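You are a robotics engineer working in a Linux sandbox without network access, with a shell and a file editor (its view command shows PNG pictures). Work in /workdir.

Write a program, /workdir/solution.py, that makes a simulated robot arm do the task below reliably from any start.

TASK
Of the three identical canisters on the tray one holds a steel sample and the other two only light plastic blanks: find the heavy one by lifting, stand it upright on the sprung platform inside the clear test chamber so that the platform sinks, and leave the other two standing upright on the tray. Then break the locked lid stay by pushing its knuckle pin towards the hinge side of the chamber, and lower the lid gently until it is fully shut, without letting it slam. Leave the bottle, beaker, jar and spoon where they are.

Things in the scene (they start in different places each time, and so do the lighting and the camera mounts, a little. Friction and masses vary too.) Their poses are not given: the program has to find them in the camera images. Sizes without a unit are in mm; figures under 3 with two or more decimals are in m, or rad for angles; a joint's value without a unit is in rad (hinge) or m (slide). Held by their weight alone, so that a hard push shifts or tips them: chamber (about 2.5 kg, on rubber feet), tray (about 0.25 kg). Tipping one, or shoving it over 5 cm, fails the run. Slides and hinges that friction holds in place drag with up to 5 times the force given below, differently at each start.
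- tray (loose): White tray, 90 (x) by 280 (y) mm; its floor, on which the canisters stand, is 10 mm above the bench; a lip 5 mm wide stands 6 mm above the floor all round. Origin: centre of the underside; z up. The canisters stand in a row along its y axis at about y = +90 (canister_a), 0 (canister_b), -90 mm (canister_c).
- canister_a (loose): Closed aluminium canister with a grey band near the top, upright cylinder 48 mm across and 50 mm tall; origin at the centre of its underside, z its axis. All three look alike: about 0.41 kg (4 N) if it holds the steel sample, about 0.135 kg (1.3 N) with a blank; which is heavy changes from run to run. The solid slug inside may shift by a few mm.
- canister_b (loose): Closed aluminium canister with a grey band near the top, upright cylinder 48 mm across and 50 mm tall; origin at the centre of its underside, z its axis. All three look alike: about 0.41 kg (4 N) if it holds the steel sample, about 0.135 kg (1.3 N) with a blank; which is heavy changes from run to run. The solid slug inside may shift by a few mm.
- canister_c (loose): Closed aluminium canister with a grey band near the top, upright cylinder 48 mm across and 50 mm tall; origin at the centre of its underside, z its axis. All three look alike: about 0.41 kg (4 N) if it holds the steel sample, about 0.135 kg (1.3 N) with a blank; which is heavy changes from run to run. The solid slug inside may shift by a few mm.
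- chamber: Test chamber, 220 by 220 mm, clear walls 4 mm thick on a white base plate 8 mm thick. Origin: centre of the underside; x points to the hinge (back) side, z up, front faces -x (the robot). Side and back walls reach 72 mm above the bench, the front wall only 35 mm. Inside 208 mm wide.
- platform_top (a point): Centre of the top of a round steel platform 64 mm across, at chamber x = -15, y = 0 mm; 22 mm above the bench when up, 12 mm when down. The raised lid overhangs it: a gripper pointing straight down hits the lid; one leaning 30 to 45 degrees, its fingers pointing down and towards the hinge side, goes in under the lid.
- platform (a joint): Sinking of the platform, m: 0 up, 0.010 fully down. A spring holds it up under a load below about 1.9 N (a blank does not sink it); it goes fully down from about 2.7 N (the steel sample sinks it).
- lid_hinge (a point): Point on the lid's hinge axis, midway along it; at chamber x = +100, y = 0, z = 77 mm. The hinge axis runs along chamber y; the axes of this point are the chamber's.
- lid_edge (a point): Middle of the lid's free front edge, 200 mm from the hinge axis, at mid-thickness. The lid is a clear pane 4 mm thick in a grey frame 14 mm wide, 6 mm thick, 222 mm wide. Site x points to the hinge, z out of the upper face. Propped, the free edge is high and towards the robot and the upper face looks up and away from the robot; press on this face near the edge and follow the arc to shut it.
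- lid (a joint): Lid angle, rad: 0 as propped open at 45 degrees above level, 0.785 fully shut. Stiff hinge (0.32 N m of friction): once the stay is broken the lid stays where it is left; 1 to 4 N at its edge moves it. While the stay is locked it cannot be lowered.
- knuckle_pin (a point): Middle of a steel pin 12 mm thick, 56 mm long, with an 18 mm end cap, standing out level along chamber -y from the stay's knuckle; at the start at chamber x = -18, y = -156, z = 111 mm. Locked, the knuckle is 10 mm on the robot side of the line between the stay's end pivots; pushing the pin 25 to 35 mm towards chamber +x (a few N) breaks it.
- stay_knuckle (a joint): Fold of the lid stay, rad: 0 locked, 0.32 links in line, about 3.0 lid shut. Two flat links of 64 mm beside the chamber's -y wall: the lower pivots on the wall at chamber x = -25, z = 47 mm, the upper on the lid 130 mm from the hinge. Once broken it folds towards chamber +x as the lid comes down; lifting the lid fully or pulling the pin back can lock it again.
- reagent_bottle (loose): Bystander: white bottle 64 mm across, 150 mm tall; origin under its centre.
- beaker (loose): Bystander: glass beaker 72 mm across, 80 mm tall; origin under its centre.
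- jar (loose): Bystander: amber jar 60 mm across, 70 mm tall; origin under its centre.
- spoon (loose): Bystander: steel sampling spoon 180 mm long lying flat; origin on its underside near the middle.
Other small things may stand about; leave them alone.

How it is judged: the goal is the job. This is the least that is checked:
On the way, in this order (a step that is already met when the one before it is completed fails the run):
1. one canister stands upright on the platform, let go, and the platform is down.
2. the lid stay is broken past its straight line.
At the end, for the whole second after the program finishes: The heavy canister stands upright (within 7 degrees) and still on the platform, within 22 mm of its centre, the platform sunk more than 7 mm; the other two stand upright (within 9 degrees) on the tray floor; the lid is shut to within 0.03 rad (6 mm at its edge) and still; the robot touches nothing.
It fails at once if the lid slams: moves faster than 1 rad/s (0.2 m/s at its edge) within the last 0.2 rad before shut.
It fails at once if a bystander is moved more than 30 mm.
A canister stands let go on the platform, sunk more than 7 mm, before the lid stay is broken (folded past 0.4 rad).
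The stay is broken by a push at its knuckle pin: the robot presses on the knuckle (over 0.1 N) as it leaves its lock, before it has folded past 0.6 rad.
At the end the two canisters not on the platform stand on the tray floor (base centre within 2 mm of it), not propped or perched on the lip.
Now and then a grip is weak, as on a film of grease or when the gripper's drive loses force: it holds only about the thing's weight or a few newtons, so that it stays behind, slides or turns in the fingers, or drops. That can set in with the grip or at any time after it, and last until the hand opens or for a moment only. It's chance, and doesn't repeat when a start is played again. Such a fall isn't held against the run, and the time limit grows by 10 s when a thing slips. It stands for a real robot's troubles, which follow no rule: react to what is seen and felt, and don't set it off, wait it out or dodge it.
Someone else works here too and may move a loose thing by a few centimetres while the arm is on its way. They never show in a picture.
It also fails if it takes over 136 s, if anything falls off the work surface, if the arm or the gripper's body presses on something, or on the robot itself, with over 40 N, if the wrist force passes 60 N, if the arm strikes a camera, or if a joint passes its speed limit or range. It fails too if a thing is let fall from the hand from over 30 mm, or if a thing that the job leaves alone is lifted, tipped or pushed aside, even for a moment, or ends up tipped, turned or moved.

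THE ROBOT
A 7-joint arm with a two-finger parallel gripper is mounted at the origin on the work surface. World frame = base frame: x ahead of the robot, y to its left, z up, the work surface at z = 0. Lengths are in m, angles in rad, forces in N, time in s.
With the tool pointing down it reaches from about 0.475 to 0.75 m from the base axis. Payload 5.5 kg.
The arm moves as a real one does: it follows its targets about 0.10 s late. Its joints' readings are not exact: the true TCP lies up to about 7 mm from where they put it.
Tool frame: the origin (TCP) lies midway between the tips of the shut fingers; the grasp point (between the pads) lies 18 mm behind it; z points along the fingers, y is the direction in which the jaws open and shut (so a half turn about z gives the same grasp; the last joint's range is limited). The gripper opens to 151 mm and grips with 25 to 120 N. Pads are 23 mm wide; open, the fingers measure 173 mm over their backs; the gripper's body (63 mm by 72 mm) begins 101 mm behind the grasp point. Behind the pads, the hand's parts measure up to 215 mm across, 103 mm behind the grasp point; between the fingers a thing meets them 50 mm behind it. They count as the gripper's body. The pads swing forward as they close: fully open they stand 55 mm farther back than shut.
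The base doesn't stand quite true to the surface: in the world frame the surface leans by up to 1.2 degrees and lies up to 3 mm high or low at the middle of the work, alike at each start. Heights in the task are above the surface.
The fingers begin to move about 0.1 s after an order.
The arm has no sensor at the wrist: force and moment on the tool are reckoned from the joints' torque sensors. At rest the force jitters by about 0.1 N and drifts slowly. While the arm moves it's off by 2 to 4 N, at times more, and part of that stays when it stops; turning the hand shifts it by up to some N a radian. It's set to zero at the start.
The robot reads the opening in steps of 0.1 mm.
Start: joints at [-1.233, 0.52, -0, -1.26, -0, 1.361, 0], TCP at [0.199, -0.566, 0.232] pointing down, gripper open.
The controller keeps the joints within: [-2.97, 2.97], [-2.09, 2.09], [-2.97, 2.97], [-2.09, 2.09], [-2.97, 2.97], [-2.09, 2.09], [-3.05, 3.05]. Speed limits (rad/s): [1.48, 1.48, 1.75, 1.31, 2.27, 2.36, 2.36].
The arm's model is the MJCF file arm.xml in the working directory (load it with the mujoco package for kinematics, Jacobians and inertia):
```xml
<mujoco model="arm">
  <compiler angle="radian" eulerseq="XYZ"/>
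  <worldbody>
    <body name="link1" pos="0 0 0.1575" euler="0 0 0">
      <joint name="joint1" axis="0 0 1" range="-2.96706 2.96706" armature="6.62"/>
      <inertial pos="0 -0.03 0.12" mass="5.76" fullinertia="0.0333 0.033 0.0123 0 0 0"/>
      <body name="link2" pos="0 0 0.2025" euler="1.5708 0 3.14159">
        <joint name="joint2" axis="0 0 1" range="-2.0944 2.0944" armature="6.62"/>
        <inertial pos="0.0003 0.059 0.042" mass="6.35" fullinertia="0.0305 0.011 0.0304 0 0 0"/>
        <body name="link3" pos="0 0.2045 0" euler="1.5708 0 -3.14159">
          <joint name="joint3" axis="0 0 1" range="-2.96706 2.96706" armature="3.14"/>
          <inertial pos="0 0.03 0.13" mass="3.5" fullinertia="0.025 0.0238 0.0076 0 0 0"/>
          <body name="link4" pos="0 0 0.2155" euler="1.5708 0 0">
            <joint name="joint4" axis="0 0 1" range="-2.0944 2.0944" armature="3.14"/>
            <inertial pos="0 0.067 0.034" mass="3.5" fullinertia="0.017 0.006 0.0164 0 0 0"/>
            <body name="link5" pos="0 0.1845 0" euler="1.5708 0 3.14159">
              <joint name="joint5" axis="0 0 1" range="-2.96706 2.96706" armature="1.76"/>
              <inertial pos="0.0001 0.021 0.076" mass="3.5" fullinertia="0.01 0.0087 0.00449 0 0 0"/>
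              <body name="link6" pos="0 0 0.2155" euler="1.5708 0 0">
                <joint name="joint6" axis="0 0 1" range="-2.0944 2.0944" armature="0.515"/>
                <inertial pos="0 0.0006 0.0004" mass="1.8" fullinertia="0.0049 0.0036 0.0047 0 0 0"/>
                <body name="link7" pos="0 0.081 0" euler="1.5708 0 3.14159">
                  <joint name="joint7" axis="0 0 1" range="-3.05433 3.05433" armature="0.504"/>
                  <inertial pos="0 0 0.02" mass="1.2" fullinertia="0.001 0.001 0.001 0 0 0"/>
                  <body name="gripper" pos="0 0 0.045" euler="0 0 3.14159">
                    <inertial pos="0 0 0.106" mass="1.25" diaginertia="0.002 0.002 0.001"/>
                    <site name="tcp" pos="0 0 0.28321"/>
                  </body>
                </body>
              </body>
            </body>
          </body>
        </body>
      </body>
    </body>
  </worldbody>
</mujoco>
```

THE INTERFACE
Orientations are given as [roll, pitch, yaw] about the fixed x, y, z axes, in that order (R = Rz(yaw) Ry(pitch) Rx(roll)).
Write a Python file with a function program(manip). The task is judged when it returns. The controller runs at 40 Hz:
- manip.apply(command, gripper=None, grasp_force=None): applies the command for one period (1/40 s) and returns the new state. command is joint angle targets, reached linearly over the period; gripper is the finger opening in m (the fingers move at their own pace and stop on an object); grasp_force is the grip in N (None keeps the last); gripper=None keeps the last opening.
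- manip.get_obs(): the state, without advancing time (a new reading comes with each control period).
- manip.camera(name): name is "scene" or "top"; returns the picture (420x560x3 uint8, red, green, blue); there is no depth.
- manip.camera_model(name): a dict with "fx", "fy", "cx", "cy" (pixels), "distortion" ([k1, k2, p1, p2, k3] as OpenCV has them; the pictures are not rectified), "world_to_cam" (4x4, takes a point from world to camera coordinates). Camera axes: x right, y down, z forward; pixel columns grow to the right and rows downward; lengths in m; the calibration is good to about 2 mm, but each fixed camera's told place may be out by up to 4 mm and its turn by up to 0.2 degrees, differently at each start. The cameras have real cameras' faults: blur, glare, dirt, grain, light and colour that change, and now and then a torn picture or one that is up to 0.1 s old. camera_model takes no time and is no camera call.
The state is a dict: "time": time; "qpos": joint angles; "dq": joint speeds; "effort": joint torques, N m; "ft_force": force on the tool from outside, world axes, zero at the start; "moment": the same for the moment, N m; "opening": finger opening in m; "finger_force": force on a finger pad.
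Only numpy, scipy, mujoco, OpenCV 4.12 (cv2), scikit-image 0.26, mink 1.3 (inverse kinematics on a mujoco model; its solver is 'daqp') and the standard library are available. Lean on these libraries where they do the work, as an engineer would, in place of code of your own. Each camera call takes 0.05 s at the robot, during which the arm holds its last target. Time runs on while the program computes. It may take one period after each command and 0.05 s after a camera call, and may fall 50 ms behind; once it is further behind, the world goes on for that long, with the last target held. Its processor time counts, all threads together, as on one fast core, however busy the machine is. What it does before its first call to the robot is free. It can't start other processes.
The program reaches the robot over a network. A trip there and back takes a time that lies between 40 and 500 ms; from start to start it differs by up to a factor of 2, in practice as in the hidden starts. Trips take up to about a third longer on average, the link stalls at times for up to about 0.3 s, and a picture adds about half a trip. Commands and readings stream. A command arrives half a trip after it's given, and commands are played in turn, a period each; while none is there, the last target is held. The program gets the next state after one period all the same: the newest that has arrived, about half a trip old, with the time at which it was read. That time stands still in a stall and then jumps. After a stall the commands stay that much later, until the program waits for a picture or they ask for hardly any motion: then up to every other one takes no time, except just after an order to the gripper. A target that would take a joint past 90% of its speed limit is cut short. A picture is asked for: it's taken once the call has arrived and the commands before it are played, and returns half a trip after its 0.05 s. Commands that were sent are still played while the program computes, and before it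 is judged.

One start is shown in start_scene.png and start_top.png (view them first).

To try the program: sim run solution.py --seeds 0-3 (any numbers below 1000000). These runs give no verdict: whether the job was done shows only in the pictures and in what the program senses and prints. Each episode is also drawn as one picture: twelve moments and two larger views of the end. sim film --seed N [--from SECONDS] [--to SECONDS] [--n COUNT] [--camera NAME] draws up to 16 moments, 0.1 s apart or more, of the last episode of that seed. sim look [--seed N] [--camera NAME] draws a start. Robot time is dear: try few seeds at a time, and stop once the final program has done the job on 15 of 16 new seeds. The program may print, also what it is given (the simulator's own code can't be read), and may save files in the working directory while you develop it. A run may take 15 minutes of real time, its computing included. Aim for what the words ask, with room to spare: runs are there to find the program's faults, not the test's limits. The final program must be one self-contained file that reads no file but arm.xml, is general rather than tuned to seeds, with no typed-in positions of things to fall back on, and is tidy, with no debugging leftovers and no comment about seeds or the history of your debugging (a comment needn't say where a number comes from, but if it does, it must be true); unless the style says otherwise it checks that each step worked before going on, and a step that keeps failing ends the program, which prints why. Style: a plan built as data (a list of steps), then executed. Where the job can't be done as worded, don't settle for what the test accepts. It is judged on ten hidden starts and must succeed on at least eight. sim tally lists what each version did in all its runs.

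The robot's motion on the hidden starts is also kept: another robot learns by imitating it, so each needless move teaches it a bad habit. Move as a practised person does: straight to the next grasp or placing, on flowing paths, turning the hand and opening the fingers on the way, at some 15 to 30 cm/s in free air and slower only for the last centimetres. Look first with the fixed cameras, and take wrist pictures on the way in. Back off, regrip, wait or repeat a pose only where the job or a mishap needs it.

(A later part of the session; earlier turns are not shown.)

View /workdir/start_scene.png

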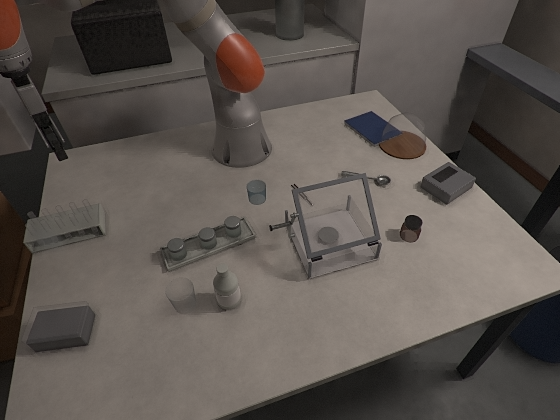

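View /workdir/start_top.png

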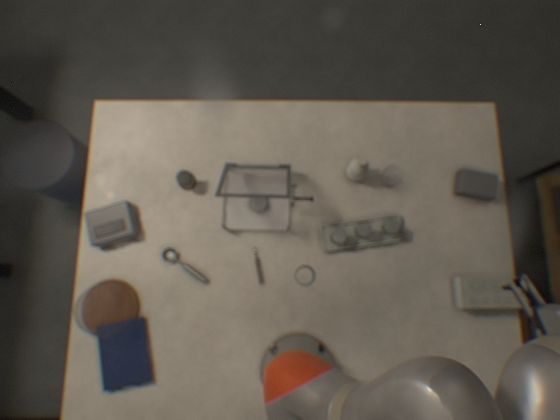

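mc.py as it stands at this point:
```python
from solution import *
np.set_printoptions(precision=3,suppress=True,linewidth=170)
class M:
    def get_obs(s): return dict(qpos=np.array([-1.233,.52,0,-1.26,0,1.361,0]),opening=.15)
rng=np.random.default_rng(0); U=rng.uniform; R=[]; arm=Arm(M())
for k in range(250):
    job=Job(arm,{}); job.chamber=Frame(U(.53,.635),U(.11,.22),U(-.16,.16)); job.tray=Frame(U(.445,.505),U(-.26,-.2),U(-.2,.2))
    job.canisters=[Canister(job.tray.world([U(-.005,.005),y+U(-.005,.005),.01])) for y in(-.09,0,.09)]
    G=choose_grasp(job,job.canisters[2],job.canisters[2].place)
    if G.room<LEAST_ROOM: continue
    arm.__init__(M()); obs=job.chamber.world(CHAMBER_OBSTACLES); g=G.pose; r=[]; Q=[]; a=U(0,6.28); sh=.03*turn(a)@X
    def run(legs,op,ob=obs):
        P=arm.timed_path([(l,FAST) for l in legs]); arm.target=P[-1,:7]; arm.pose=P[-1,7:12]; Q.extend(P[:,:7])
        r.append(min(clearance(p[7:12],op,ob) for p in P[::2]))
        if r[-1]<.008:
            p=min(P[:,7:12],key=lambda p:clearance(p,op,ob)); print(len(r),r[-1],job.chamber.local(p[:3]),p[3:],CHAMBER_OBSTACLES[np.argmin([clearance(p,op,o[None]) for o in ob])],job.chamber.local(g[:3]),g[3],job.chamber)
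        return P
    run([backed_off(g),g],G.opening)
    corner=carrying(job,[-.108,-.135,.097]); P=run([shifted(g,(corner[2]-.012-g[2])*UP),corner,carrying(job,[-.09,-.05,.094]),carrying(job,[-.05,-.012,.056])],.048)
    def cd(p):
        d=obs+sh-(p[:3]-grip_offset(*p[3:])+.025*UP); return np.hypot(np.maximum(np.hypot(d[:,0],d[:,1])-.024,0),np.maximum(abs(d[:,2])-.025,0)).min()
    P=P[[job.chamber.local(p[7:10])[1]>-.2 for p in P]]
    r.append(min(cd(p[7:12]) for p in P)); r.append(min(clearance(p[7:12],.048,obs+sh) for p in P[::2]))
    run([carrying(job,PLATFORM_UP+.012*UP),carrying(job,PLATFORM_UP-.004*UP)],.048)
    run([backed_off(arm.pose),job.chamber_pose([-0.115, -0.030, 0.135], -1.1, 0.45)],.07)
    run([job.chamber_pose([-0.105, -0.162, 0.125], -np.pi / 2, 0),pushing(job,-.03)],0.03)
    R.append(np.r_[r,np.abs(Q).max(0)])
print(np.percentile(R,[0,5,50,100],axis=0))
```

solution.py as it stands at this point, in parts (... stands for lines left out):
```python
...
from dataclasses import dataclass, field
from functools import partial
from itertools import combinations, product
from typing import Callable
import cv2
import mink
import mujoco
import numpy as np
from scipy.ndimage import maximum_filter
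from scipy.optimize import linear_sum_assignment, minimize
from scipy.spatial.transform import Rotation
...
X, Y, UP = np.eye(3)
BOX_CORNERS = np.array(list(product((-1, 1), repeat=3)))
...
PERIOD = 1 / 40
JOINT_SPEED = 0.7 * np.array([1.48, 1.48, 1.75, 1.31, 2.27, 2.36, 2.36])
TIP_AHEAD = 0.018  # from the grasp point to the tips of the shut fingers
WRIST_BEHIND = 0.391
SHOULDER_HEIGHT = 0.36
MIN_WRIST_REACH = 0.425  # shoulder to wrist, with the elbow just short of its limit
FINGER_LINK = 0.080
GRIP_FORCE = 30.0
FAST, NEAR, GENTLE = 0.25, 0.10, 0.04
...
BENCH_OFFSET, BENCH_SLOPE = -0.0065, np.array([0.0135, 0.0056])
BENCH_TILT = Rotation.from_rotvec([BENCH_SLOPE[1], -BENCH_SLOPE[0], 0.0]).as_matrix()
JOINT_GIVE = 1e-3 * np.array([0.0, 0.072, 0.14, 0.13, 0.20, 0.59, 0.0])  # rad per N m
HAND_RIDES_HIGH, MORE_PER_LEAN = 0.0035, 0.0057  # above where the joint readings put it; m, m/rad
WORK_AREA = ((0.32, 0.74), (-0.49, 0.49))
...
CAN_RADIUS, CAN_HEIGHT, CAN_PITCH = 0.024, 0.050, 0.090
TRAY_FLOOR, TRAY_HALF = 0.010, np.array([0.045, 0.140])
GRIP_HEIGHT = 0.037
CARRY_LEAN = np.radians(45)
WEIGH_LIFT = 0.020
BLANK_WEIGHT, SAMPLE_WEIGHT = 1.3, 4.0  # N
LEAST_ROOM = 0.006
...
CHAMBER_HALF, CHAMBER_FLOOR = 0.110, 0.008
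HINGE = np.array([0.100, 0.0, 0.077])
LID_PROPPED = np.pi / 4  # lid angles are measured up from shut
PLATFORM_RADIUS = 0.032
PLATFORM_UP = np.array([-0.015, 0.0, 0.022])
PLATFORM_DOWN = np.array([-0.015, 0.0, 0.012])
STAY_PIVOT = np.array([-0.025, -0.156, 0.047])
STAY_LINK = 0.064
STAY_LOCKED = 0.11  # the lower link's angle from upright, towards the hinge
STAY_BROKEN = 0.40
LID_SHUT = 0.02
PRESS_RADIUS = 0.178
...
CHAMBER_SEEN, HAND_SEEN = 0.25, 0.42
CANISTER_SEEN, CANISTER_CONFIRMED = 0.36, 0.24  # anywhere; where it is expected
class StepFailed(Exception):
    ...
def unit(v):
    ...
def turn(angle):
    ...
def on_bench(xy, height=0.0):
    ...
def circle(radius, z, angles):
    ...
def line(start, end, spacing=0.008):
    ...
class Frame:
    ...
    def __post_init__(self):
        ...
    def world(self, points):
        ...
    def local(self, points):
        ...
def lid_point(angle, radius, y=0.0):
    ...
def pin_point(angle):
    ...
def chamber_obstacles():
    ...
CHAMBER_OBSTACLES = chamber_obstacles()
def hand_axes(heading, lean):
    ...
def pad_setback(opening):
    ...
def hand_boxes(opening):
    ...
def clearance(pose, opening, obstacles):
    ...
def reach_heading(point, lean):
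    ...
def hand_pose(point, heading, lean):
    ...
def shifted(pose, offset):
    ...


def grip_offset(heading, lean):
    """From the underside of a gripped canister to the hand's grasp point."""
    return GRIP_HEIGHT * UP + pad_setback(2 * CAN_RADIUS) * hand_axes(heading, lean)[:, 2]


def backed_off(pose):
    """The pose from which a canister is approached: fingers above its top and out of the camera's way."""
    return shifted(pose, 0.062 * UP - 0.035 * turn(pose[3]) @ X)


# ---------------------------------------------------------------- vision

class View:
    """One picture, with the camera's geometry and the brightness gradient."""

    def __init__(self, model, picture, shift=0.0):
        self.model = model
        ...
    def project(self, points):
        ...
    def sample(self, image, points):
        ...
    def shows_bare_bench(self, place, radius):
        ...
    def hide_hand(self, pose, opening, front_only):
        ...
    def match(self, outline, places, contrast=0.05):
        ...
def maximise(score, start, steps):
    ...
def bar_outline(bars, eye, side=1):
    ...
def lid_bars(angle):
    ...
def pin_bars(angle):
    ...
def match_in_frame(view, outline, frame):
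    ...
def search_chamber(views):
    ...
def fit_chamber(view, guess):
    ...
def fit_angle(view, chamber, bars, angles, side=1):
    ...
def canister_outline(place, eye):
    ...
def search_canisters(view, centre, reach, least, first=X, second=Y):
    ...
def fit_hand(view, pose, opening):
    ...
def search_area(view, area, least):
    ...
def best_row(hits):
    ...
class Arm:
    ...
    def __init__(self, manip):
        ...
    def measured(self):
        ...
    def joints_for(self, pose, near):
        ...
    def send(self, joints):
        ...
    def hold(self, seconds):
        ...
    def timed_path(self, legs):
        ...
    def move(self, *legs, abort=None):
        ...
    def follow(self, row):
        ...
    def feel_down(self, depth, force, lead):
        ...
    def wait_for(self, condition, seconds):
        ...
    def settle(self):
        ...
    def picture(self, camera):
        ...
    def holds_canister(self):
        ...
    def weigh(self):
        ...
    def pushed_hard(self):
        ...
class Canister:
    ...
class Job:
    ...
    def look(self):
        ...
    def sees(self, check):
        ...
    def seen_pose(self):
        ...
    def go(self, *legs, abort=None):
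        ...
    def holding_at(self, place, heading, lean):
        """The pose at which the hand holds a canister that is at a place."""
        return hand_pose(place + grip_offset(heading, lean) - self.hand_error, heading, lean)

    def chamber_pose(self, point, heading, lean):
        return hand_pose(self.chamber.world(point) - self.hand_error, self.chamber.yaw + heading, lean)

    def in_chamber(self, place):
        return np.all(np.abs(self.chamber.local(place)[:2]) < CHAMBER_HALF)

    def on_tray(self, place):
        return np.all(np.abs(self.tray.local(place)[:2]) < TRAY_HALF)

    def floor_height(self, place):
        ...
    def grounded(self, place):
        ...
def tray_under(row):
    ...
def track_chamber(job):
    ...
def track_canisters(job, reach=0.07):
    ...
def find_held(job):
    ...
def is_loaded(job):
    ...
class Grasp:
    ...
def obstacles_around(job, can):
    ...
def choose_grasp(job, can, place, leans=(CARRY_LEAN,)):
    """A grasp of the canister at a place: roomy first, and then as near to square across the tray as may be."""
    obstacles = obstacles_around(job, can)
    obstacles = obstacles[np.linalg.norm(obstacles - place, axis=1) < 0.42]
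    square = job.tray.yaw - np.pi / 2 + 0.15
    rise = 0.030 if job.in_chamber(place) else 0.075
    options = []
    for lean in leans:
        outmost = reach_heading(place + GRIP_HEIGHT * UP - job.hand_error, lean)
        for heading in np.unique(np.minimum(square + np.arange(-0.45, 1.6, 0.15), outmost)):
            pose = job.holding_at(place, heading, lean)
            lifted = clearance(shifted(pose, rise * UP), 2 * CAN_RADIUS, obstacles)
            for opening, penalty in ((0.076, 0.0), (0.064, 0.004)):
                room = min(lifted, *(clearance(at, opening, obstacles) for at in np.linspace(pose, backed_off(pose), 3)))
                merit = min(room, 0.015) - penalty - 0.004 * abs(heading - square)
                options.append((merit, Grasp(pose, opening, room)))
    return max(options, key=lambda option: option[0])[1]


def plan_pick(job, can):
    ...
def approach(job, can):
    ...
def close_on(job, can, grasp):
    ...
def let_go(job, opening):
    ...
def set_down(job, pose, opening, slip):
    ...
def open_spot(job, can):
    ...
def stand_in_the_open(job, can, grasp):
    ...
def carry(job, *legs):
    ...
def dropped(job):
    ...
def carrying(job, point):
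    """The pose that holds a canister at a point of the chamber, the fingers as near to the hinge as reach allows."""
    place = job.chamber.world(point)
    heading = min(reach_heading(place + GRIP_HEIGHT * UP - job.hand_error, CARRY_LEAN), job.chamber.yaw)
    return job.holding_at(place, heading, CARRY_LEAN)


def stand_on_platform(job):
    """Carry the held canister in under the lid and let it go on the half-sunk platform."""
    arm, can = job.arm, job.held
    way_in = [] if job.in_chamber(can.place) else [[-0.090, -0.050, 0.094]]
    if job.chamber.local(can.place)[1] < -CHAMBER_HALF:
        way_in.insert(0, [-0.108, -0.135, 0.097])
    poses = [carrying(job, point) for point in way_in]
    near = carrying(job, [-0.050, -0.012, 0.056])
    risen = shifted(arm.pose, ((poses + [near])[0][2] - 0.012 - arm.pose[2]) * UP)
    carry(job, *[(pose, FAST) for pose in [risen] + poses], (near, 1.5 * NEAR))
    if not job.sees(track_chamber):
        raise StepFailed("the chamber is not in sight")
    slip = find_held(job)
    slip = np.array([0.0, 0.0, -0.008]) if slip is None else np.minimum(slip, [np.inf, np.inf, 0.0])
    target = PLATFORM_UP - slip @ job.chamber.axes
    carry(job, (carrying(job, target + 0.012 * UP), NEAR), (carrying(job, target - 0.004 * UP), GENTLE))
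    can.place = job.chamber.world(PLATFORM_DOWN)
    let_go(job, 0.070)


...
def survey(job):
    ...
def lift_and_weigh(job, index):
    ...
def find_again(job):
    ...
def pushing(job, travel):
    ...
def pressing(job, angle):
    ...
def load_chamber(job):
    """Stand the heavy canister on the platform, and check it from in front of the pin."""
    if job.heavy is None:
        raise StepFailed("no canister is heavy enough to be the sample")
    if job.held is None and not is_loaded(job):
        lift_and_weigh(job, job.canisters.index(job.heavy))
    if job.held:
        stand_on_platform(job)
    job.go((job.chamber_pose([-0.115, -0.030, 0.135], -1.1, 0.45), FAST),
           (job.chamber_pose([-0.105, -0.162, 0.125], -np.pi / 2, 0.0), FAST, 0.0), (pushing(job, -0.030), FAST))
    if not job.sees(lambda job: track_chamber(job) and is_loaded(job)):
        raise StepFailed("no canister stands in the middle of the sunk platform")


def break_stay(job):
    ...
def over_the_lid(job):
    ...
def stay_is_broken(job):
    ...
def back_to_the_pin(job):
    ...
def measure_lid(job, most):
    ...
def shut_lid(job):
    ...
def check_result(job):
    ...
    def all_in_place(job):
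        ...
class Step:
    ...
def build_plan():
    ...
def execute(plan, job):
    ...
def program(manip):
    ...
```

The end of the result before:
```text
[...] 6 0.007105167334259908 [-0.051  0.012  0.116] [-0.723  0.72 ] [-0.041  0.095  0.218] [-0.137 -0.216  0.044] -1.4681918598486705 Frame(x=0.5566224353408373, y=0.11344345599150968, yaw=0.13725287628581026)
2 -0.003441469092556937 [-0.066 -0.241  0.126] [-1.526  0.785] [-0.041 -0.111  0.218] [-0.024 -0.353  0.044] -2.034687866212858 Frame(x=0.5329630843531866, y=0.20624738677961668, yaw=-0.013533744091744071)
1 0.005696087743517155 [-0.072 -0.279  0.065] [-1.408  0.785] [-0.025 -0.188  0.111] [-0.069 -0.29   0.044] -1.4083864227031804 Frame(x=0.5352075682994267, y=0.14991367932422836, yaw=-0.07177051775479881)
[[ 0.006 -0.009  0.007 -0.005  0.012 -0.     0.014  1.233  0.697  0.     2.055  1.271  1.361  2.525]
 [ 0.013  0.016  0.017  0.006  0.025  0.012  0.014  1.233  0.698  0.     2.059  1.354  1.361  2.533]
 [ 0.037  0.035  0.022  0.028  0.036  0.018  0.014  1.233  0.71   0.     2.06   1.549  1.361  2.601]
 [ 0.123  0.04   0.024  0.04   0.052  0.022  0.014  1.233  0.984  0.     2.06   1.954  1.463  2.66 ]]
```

```bash
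cd /workdir; python - <<'E'
s=open("solution.py").read()
def rep(a,b):
    global s
    assert a in s,a
    s=s.replace(a,b)
a=s.index("def backed_off(pose):"); b=s.index("# ---------------------------------------------------------------- vision")
s=s[:a]+s[b:]
s=s.replace("backed_off(","job.backed_off(")
rep('''    def in_chamber(self''','''    def backed_off(self, pose):
        """The pose from which a grasp is entered: clear of the canister's top, of the camera's view and of the lid."""
        back, up = (0.055, 0.050) if self.in_chamber(pose[:3]) else (0.035, 0.062)
        return shifted(pose, up * UP - back * turn(pose[3]) @ X)

    def in_chamber(self''')
rep("np.arange(-0.45, 1.6, 0.15)","np.arange(-0.3, 1.6, 0.15)")
rep('''    if job.chamber.local(can.place)[1] < -CHAMBER_HALF:
        way_in.insert(0, [-0.108, -0.135, 0.097])
''','''    x, y, _ = job.chamber.local(can.place)
    if y < -CHAMBER_HALF:
        way_in.insert(0, [-0.108, -0.135, 0.097])
    if y < -0.17 and x > -0.085:  # keeps the trailing hand in front of the lid
        way_in.insert(0, [-0.100, max(y + 0.02, -0.33), 0.092])
''')
rep('''                room = min(lifted, *(clearance(at, opening, obstacles) for at in np.linspace(pose, job.backed_off(pose), 3)))
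''','''                room = min(lifted, *(clearance(at, opening, obstacles) for at in way_in))
''')
rep("            lifted = clearance(","            way_in = np.linspace(job.backed_off(pose), pose, 3)\n            lifted = clearance(")
open("solution.py","w").write(s)
s=open("mc.py").read()
s=s.replace("backed_off(","job.backed_off(").replace("P=run([shifted(g,(corner[2]-.012-g[2])*UP),corner,","x,y,_=job.chamber.local(g[:3]); P=run([shifted(g,(corner[2]-.012-g[2])*UP),*[carrying(job,[-.1,max(y+.02,-.33),.092])]*int(x>-.085),corner,")
open("mc.py","w").write(s)
E
python mc.py
cat > inj.py <<'E'

_J=[]; _jp=survey
def survey(job): _J.append(job); _jp(job)
_st={"n":0}
def _hook(s,g):
    job=_J[0]
    if "y" not in _st:
        _st["y"]=YS[int(abs(job.chamber.x)*1e7)%len(YS)]; print("inject at",_st["y"])
    if s.tag=="stand_on_platform" and job.held and _st["n"]==0 and job.chamber.local(job.arm.pose[:3])[1]>_st["y"] and job.arm.pose[2]>.07: _st["n"]=1
    if 0<_st["n"]<14: _st["n"]+=1; return 0.0505
    return g
HOOK.append(_hook)
E
(cat solution.py rec.py; echo "YS=[-.5,-.22,-.16,-.07,-.03]"; cat inj.py) > devi.py; rm -f log/*; sim run devi.py --seeds 12-17 | grep -v "fit_angle"
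```

```text
1 0.006418809175506461 [-0.049 -0.327  0.058] [-1.415  0.785] [-0.041 -0.111  0.218] [-0.048 -0.334  0.044] -1.4149112686930128 Frame(x=0.5381955896765299, y=0.15216513362026152, yaw=-0.10724361039152427)
2 0.00570672969996943 [-0.047 -0.334  0.065] [-1.419  0.785] [-0.041 -0.111  0.218] [-0.048 -0.334  0.044] -1.4149112686930128 Frame(x=0.5381955896765299, y=0.15216513362026152, yaw=-0.10724361039152427)
1 0.005696087743517155 [-0.072 -0.279  0.065] [-1.408  0.785] [-0.025 -0.188  0.111] [-0.069 -0.29   0.044] -1.4083864227031804 Frame(x=0.5352075682994267, y=0.14991367932422836, yaw=-0.07177051775479881)
[[ 0.006  0.006  0.016 -0.001  0.012  0.01   0.014  1.233  0.697  0.     2.059  1.271  1.361  2.525]
 [ 0.013  0.018  0.017  0.011  0.025  0.018  0.014  1.233  0.698  0.     2.059  1.351  1.361  2.533]
 [ 0.036  0.035  0.022  0.028  0.036  0.022  0.014  1.233  0.71   0.     2.06   1.55   1.361  2.6  ]
 [ 0.123  0.04   0.024  0.04   0.052  0.022  0.014  1.233  0.809  0.     2.06   1.944  1.361  2.66 ]]
seed 12: ran (4.97 s, 0.13 s of it while the program computed)
  peaks (forces smoothed over 0.04 s; joint_speed as a share of its limit): {'wrist_N': 0.04, 'joint_speed': 0.0}
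  printed:
    survey the bench: the chamber is not in sight
    survey the bench: the chamber is not in sight
    survey the bench: the chamber is not in sight
    Stopped: could not survey the bench.
    log/1799220243165.pkl
seed 13: ran (29.56 s, 1.56 s of it while the program computed)
  peaks (forces smoothed over 0.04 s; joint_speed as a share of its limit): {'wrist_N': 6.93, 'joint_speed': 0.7}; upsets: ['chamber was moved 32 mm at 16.3 s']
  printed:
    inject at -0.16
        4.6 fit_hand [5.8, -0.0, 0.62]
        7.9 search_canisters [(0.27, [0.1, -1.2, 1.7])]
    canister 1 weighs 1.3 N
        14.4 search_canisters [(0.24, [-0.1, -3.4, -3.5])]
    canister 2 weighs 4.1 N
    load the chamber: the canister fell out of the fingers
        18.9 fit_hand [-10.8, -4.1, 0.36]
        19.9 fit_hand [-7.3, -5.9, 0.35]
        20.9 fit_hand [-9.1, -4.0, 0.35]
    load the chamber: a canister is no longer seen standing upright
        22.5 fit_hand [-5.9, -6.7, 0.53]
    load the chamber: a canister is no longer seen standing upright
    load the chamber: a canister is no longer seen standing upright
    Stopped: could not load the chamber.
    log/1799220285680.pkl
seed 14: ran (32.92 s, 1.67 s of it while the program computed)
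  peaks (forces smoothed over 0.04 s; joint_speed as a share of its limit): {'wrist_N': 6.87, 'joint_speed': 0.7}
  printed:
    inject at -0.03
        7.0 search_canisters [(0.38, [0.1, -0.8, 0.4])]
    canister 1 weighs 1.4 N
        13.1 search_canisters [(0.36, [-0.1, -3.7, 1.5])]
    canister 2 weighs 1.4 N
        19.0 search_canisters [(0.61, [-0.0, -0.2, -2.7])]
    canister 3 weighs 4.1 N
        22.1 fit_hand [-2.5, -8.5, 0.4]
        22.1 search_canisters []
    load the chamber: the canister fell out of the fingers
        23.9 fit_hand [-6.5, -5.5, 0.56]
    load the chamber: a canister is no longer seen standing upright
    load the chamber: a canister is no longer seen standing upright
    load the chamber: a canister is no longer seen standing upright
    Stopped: could not load the chamber.
    log/1799220293812.pkl
seed 15: ran (40.82 s, 0.4 s of it while the program computed)
  peaks (forces smoothed over 0.04 s; joint_speed as a share of its limit): {'wrist_N': 17.47, 'joint_speed': 0.7}
  printed:
    inject at -0.5
        4.1 fit_hand [4.1, 0.8, 0.58]
        7.2 search_canisters [(0.33, [0.1, -0.8, 3.1])]
    canister 1 weighs 1.3 N
        13.5 search_canisters [(0.39, [-0.0, -3.6, 1.6])]
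    canister 2 weighs 3.8 N
    load the chamber: the canister fell out of the fingers
        16.1 search_canisters []
        20.9 search_canisters [(0.42, [-0.0, -6.4, -7.1])]
    canister 2 weighs 3.8 N
        24.4 fit_hand [4.8, 0.2, 0.25]
        24.4 search_canisters [(0.39, [0.1, 0.1, -11.0])]
        28.8 search_canisters [(0.46, [6.2, -3.3, 0.0])]
        35.5 fit_hand [4.3, 2.2, 0.45]
        39.3 search_canisters [(0.46, [7.5, -2.6, 0.0])]
    Done: the sample is on the platform and the lid is shut.
    log/1799220308562.pkl
seed 16: ran (50.81 s, 1.27 s of it while the program computed)
  peaks (forces smoothed over 0.04 s; joint_speed as a share of its limit): {'wrist_N': 30.88, 'joint_speed': 0.7}; upsets: ['chamber was moved 20 mm at 9.3 s']
  printed:
    inject at -0.16
        4.1 fit_hand [4.4, -0.5, 0.54]
        7.1 search_canisters [(0.42, [-0.2, 1.4, -3.8])]
    canister 1 weighs 4.3 N
    load the chamber: the canister fell out of the fingers
        11.8 search_canisters []
        11.8 plan_pick Grasp(pose=array([ 0.4569,  0.0458,  0.0334, -0.0459,  0.    ]), opening=0.076, room=0.01986928513200006)
        14.7 plan_pick Grasp(pose=array([ 0.4556,  0.0433,  0.0333, -0.0459,  0.    ]), opening=0.076, room=0.019500786650632807)
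        20.1 fit_hand [-5.1, -2.1, 0.41]
        20.1 search_canisters []
        36.0 search_canisters [(0.46, [0.0, -0.3, -0.8])]
    canister 1 weighs 4.3 N
        39.9 fit_hand [0.1, -4.6, 0.3]
        40.6 fit_hand [0.6, -4.7, 0.29]
        41.3 fit_hand [0.3, -4.4, 0.3]
    load the chamber: the chamber is not in sight
        43.9 fit_hand [0.5, -4.9, 0.3]
        44.5 fit_hand [0.3, -4.4, 0.29]
        45.3 fit_hand [0.3, -4.4, 0.29]
    load the chamber: the chamber is not in sight
        47.9 fit_hand [0.5, -4.7, 0.3]
        48.6 fit_hand [0.3, -4.5, 0.3]
        49.3 fit_hand [0.4, -4.5, 0.3]
    load the chamber: the chamber is not in sight
    Stopped: could not load the chamber.
    log/1799220342362.pkl
seed 17: ran (52.25 s, 0.88 s of it while the program computed)
  peaks (forces smoothed over 0.04 s; joint_speed as a share of its limit): {'wrist_N': 36.75, 'joint_speed': 0.7}
  printed:
    inject at -0.03
        4.3 fit_hand [5.3, 0.1, 0.66]
        7.6 search_canisters [(0.47, [-0.0, 0.1, -1.3])]
    canister 1 weighs 1.3 N
        13.8 search_canisters [(0.39, [-0.0, -1.4, 2.9])]
    canister 2 weighs 3.8 N
        17.2 fit_hand [-2.7, -9.5, 0.49]
        17.2 search_canisters [(0.32, [-3.3, -6.0, -20.1])]
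    load the chamber: the canister fell out of the fingers
        19.1 fit_hand [-2.2, 5.3, 0.56]
        19.1 search_canisters []
        19.1 plan_pick Grasp(pose=array([ 0.518 ,  0.121 ,  0.0436, -1.3885,  0.7854]), opening=0.076, room=0.008812502090992295)
        20.9 fit_hand [5.6, 2.3, 0.37]
        20.9 plan_pick Grasp(pose=array([ 0.5178,  0.1207,  0.0436, -1.3885,  0.7854]), opening=0.076, room=0.009029145575696127)
        24.0 fit_hand [6.6, 3.5, 0.31]
        24.0 search_canisters [(0.61, [-0.1, -0.3, -13.4])]
    canister 2 weighs 19.3 N
    load the chamber: the canister slid in the fingers
        29.8 search_canisters []
        29.8 plan_pick Grasp(pose=array([ 0.5178,  0.1207,  0.0436, -1.3885,  0.7854]), opening=0.076, room=0.009029145575696127)
        31.4 fit_hand [4.9, 2.7, 0.41]
        31.4 plan_pick Grasp(pose=array([ 0.525 ,  0.117 ,  0.0436, -1.3885,  0.7854]), opening=0.076, room=0.00972740263488527)
        34.7 fit_hand [6.8, 4.2, 0.29]
        34.7 search_canisters [(0.6, [2.1, 4.0, -12.3])]
    canister 2 weighs 18.9 N
    load the chamber: the canister slid in the fingers
        40.2 search_canisters []
        40.2 plan_pick Grasp(pose=array([ 0.525 ,  0.117 ,  0.0436, -1.3885,  0.7854]), opening=0.076, room=0.00972740263488527)
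        41.9 fit_hand [4.5, 2.7, 0.41]
        41.9 plan_pick Grasp(pose=array([ 0.5315,  0.1165,  0.0437, -1.3885,  0.7854]), opening=0.076, room=0.010050899722091186)
        45.1 fit_hand [5.8, 4.8, 0.3]
        45.1 search_canisters [(0.56, [1.8, 3.4, -11.4])]
    canister 2 weighs 19.1 N
    load the chamber: the canister slid in the fingers
    Stopped: could not load the chamber.
    log/1799220382170.pkl
seed 13 drawn, picture: /workdir/pics/film_36_13.png
seed 14 drawn, picture: /workdir/pics/film_36_14.png
seed 15 drawn, picture: /workdir/pics/film_36_15.png
seed 16 drawn, picture: /workdir/pics/film_36_16.png
seed 17 drawn, picture: /workdir/pics/film_36_17.png
6 run
```

```bash
cd /workdir; cat > sheet.py <<'E'
import sys,pickle,cv2,numpy as np
rows=[]
for a in sys.argv[1:]:
    f,idx=a.split(":"); L,pics,cm=pickle.load(open([x for x in __import__("glob").glob("log/*") if f in x][0],"rb")); r=[]
    for i in eval("["+idx+"]"):
        p=pics[i]; im=cv2.resize(np.clip(p[3][130:310,150:410]*(200/np.percentile(p[3],95)),0,255).astype(np.uint8),None,fx=1.8,fy=1.8,interpolation=cv2.INTER_CUBIC)
        cv2.putText(im,"%s %.1f"%(f,p[2]),(3,14),0,.5,(255,0,0)); r.append(im)
    rows.append(np.hstack(r+[r[0]*0]*(4-len(r))))
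cv2.imwrite("a.png",np.vstack(rows)[...,::-1])
E
python sheet.py 243165:0,1,2,3 285680:0,3,5,-1 293812:8,-1 308562:5,6,7,8 342362:4,5,6,-1 382170:6,7,8,9
python - <<'E'
from solution import *; import pickle
L,pics,cm=pickle.load(open("log/1799220243165.pkl","rb"))
vs=[View(cm[n],pics[i][3]) for i,n in enumerate(("scene","top"))]; r=search_chamber(vs); print(r,[fit_chamber(v,r) for v in vs],[search_chamber([v]) for v in vs])
E
```

View /workdir/a.png

```text
Frame(x=np.float64(0.5600000000000004), y=np.float64(0.19000000000000072), yaw=np.float64(-0.0799999999999994)) [(Frame(x=np.float64(0.5562664483790845), y=np.float64(0.18739592353496903), yaw=np.float64(-0.09354266934205689)), np.float64(0.21075252035410358)), (Frame(x=np.float64(0.565475501142119), y=np.float64(0.1984480876800486), yaw=np.float64(-0.09812585558730341)), np.float64(0.42240909611277316))] [Frame(x=np.float64(0.6500000000000005), y=np.float64(0.13000000000000067), yaw=np.float64(0.12000000000000077)), Frame(x=np.float64(0.5650000000000004), y=np.float64(0.19500000000000073), yaw=np.float64(-0.0799999999999994))]
```

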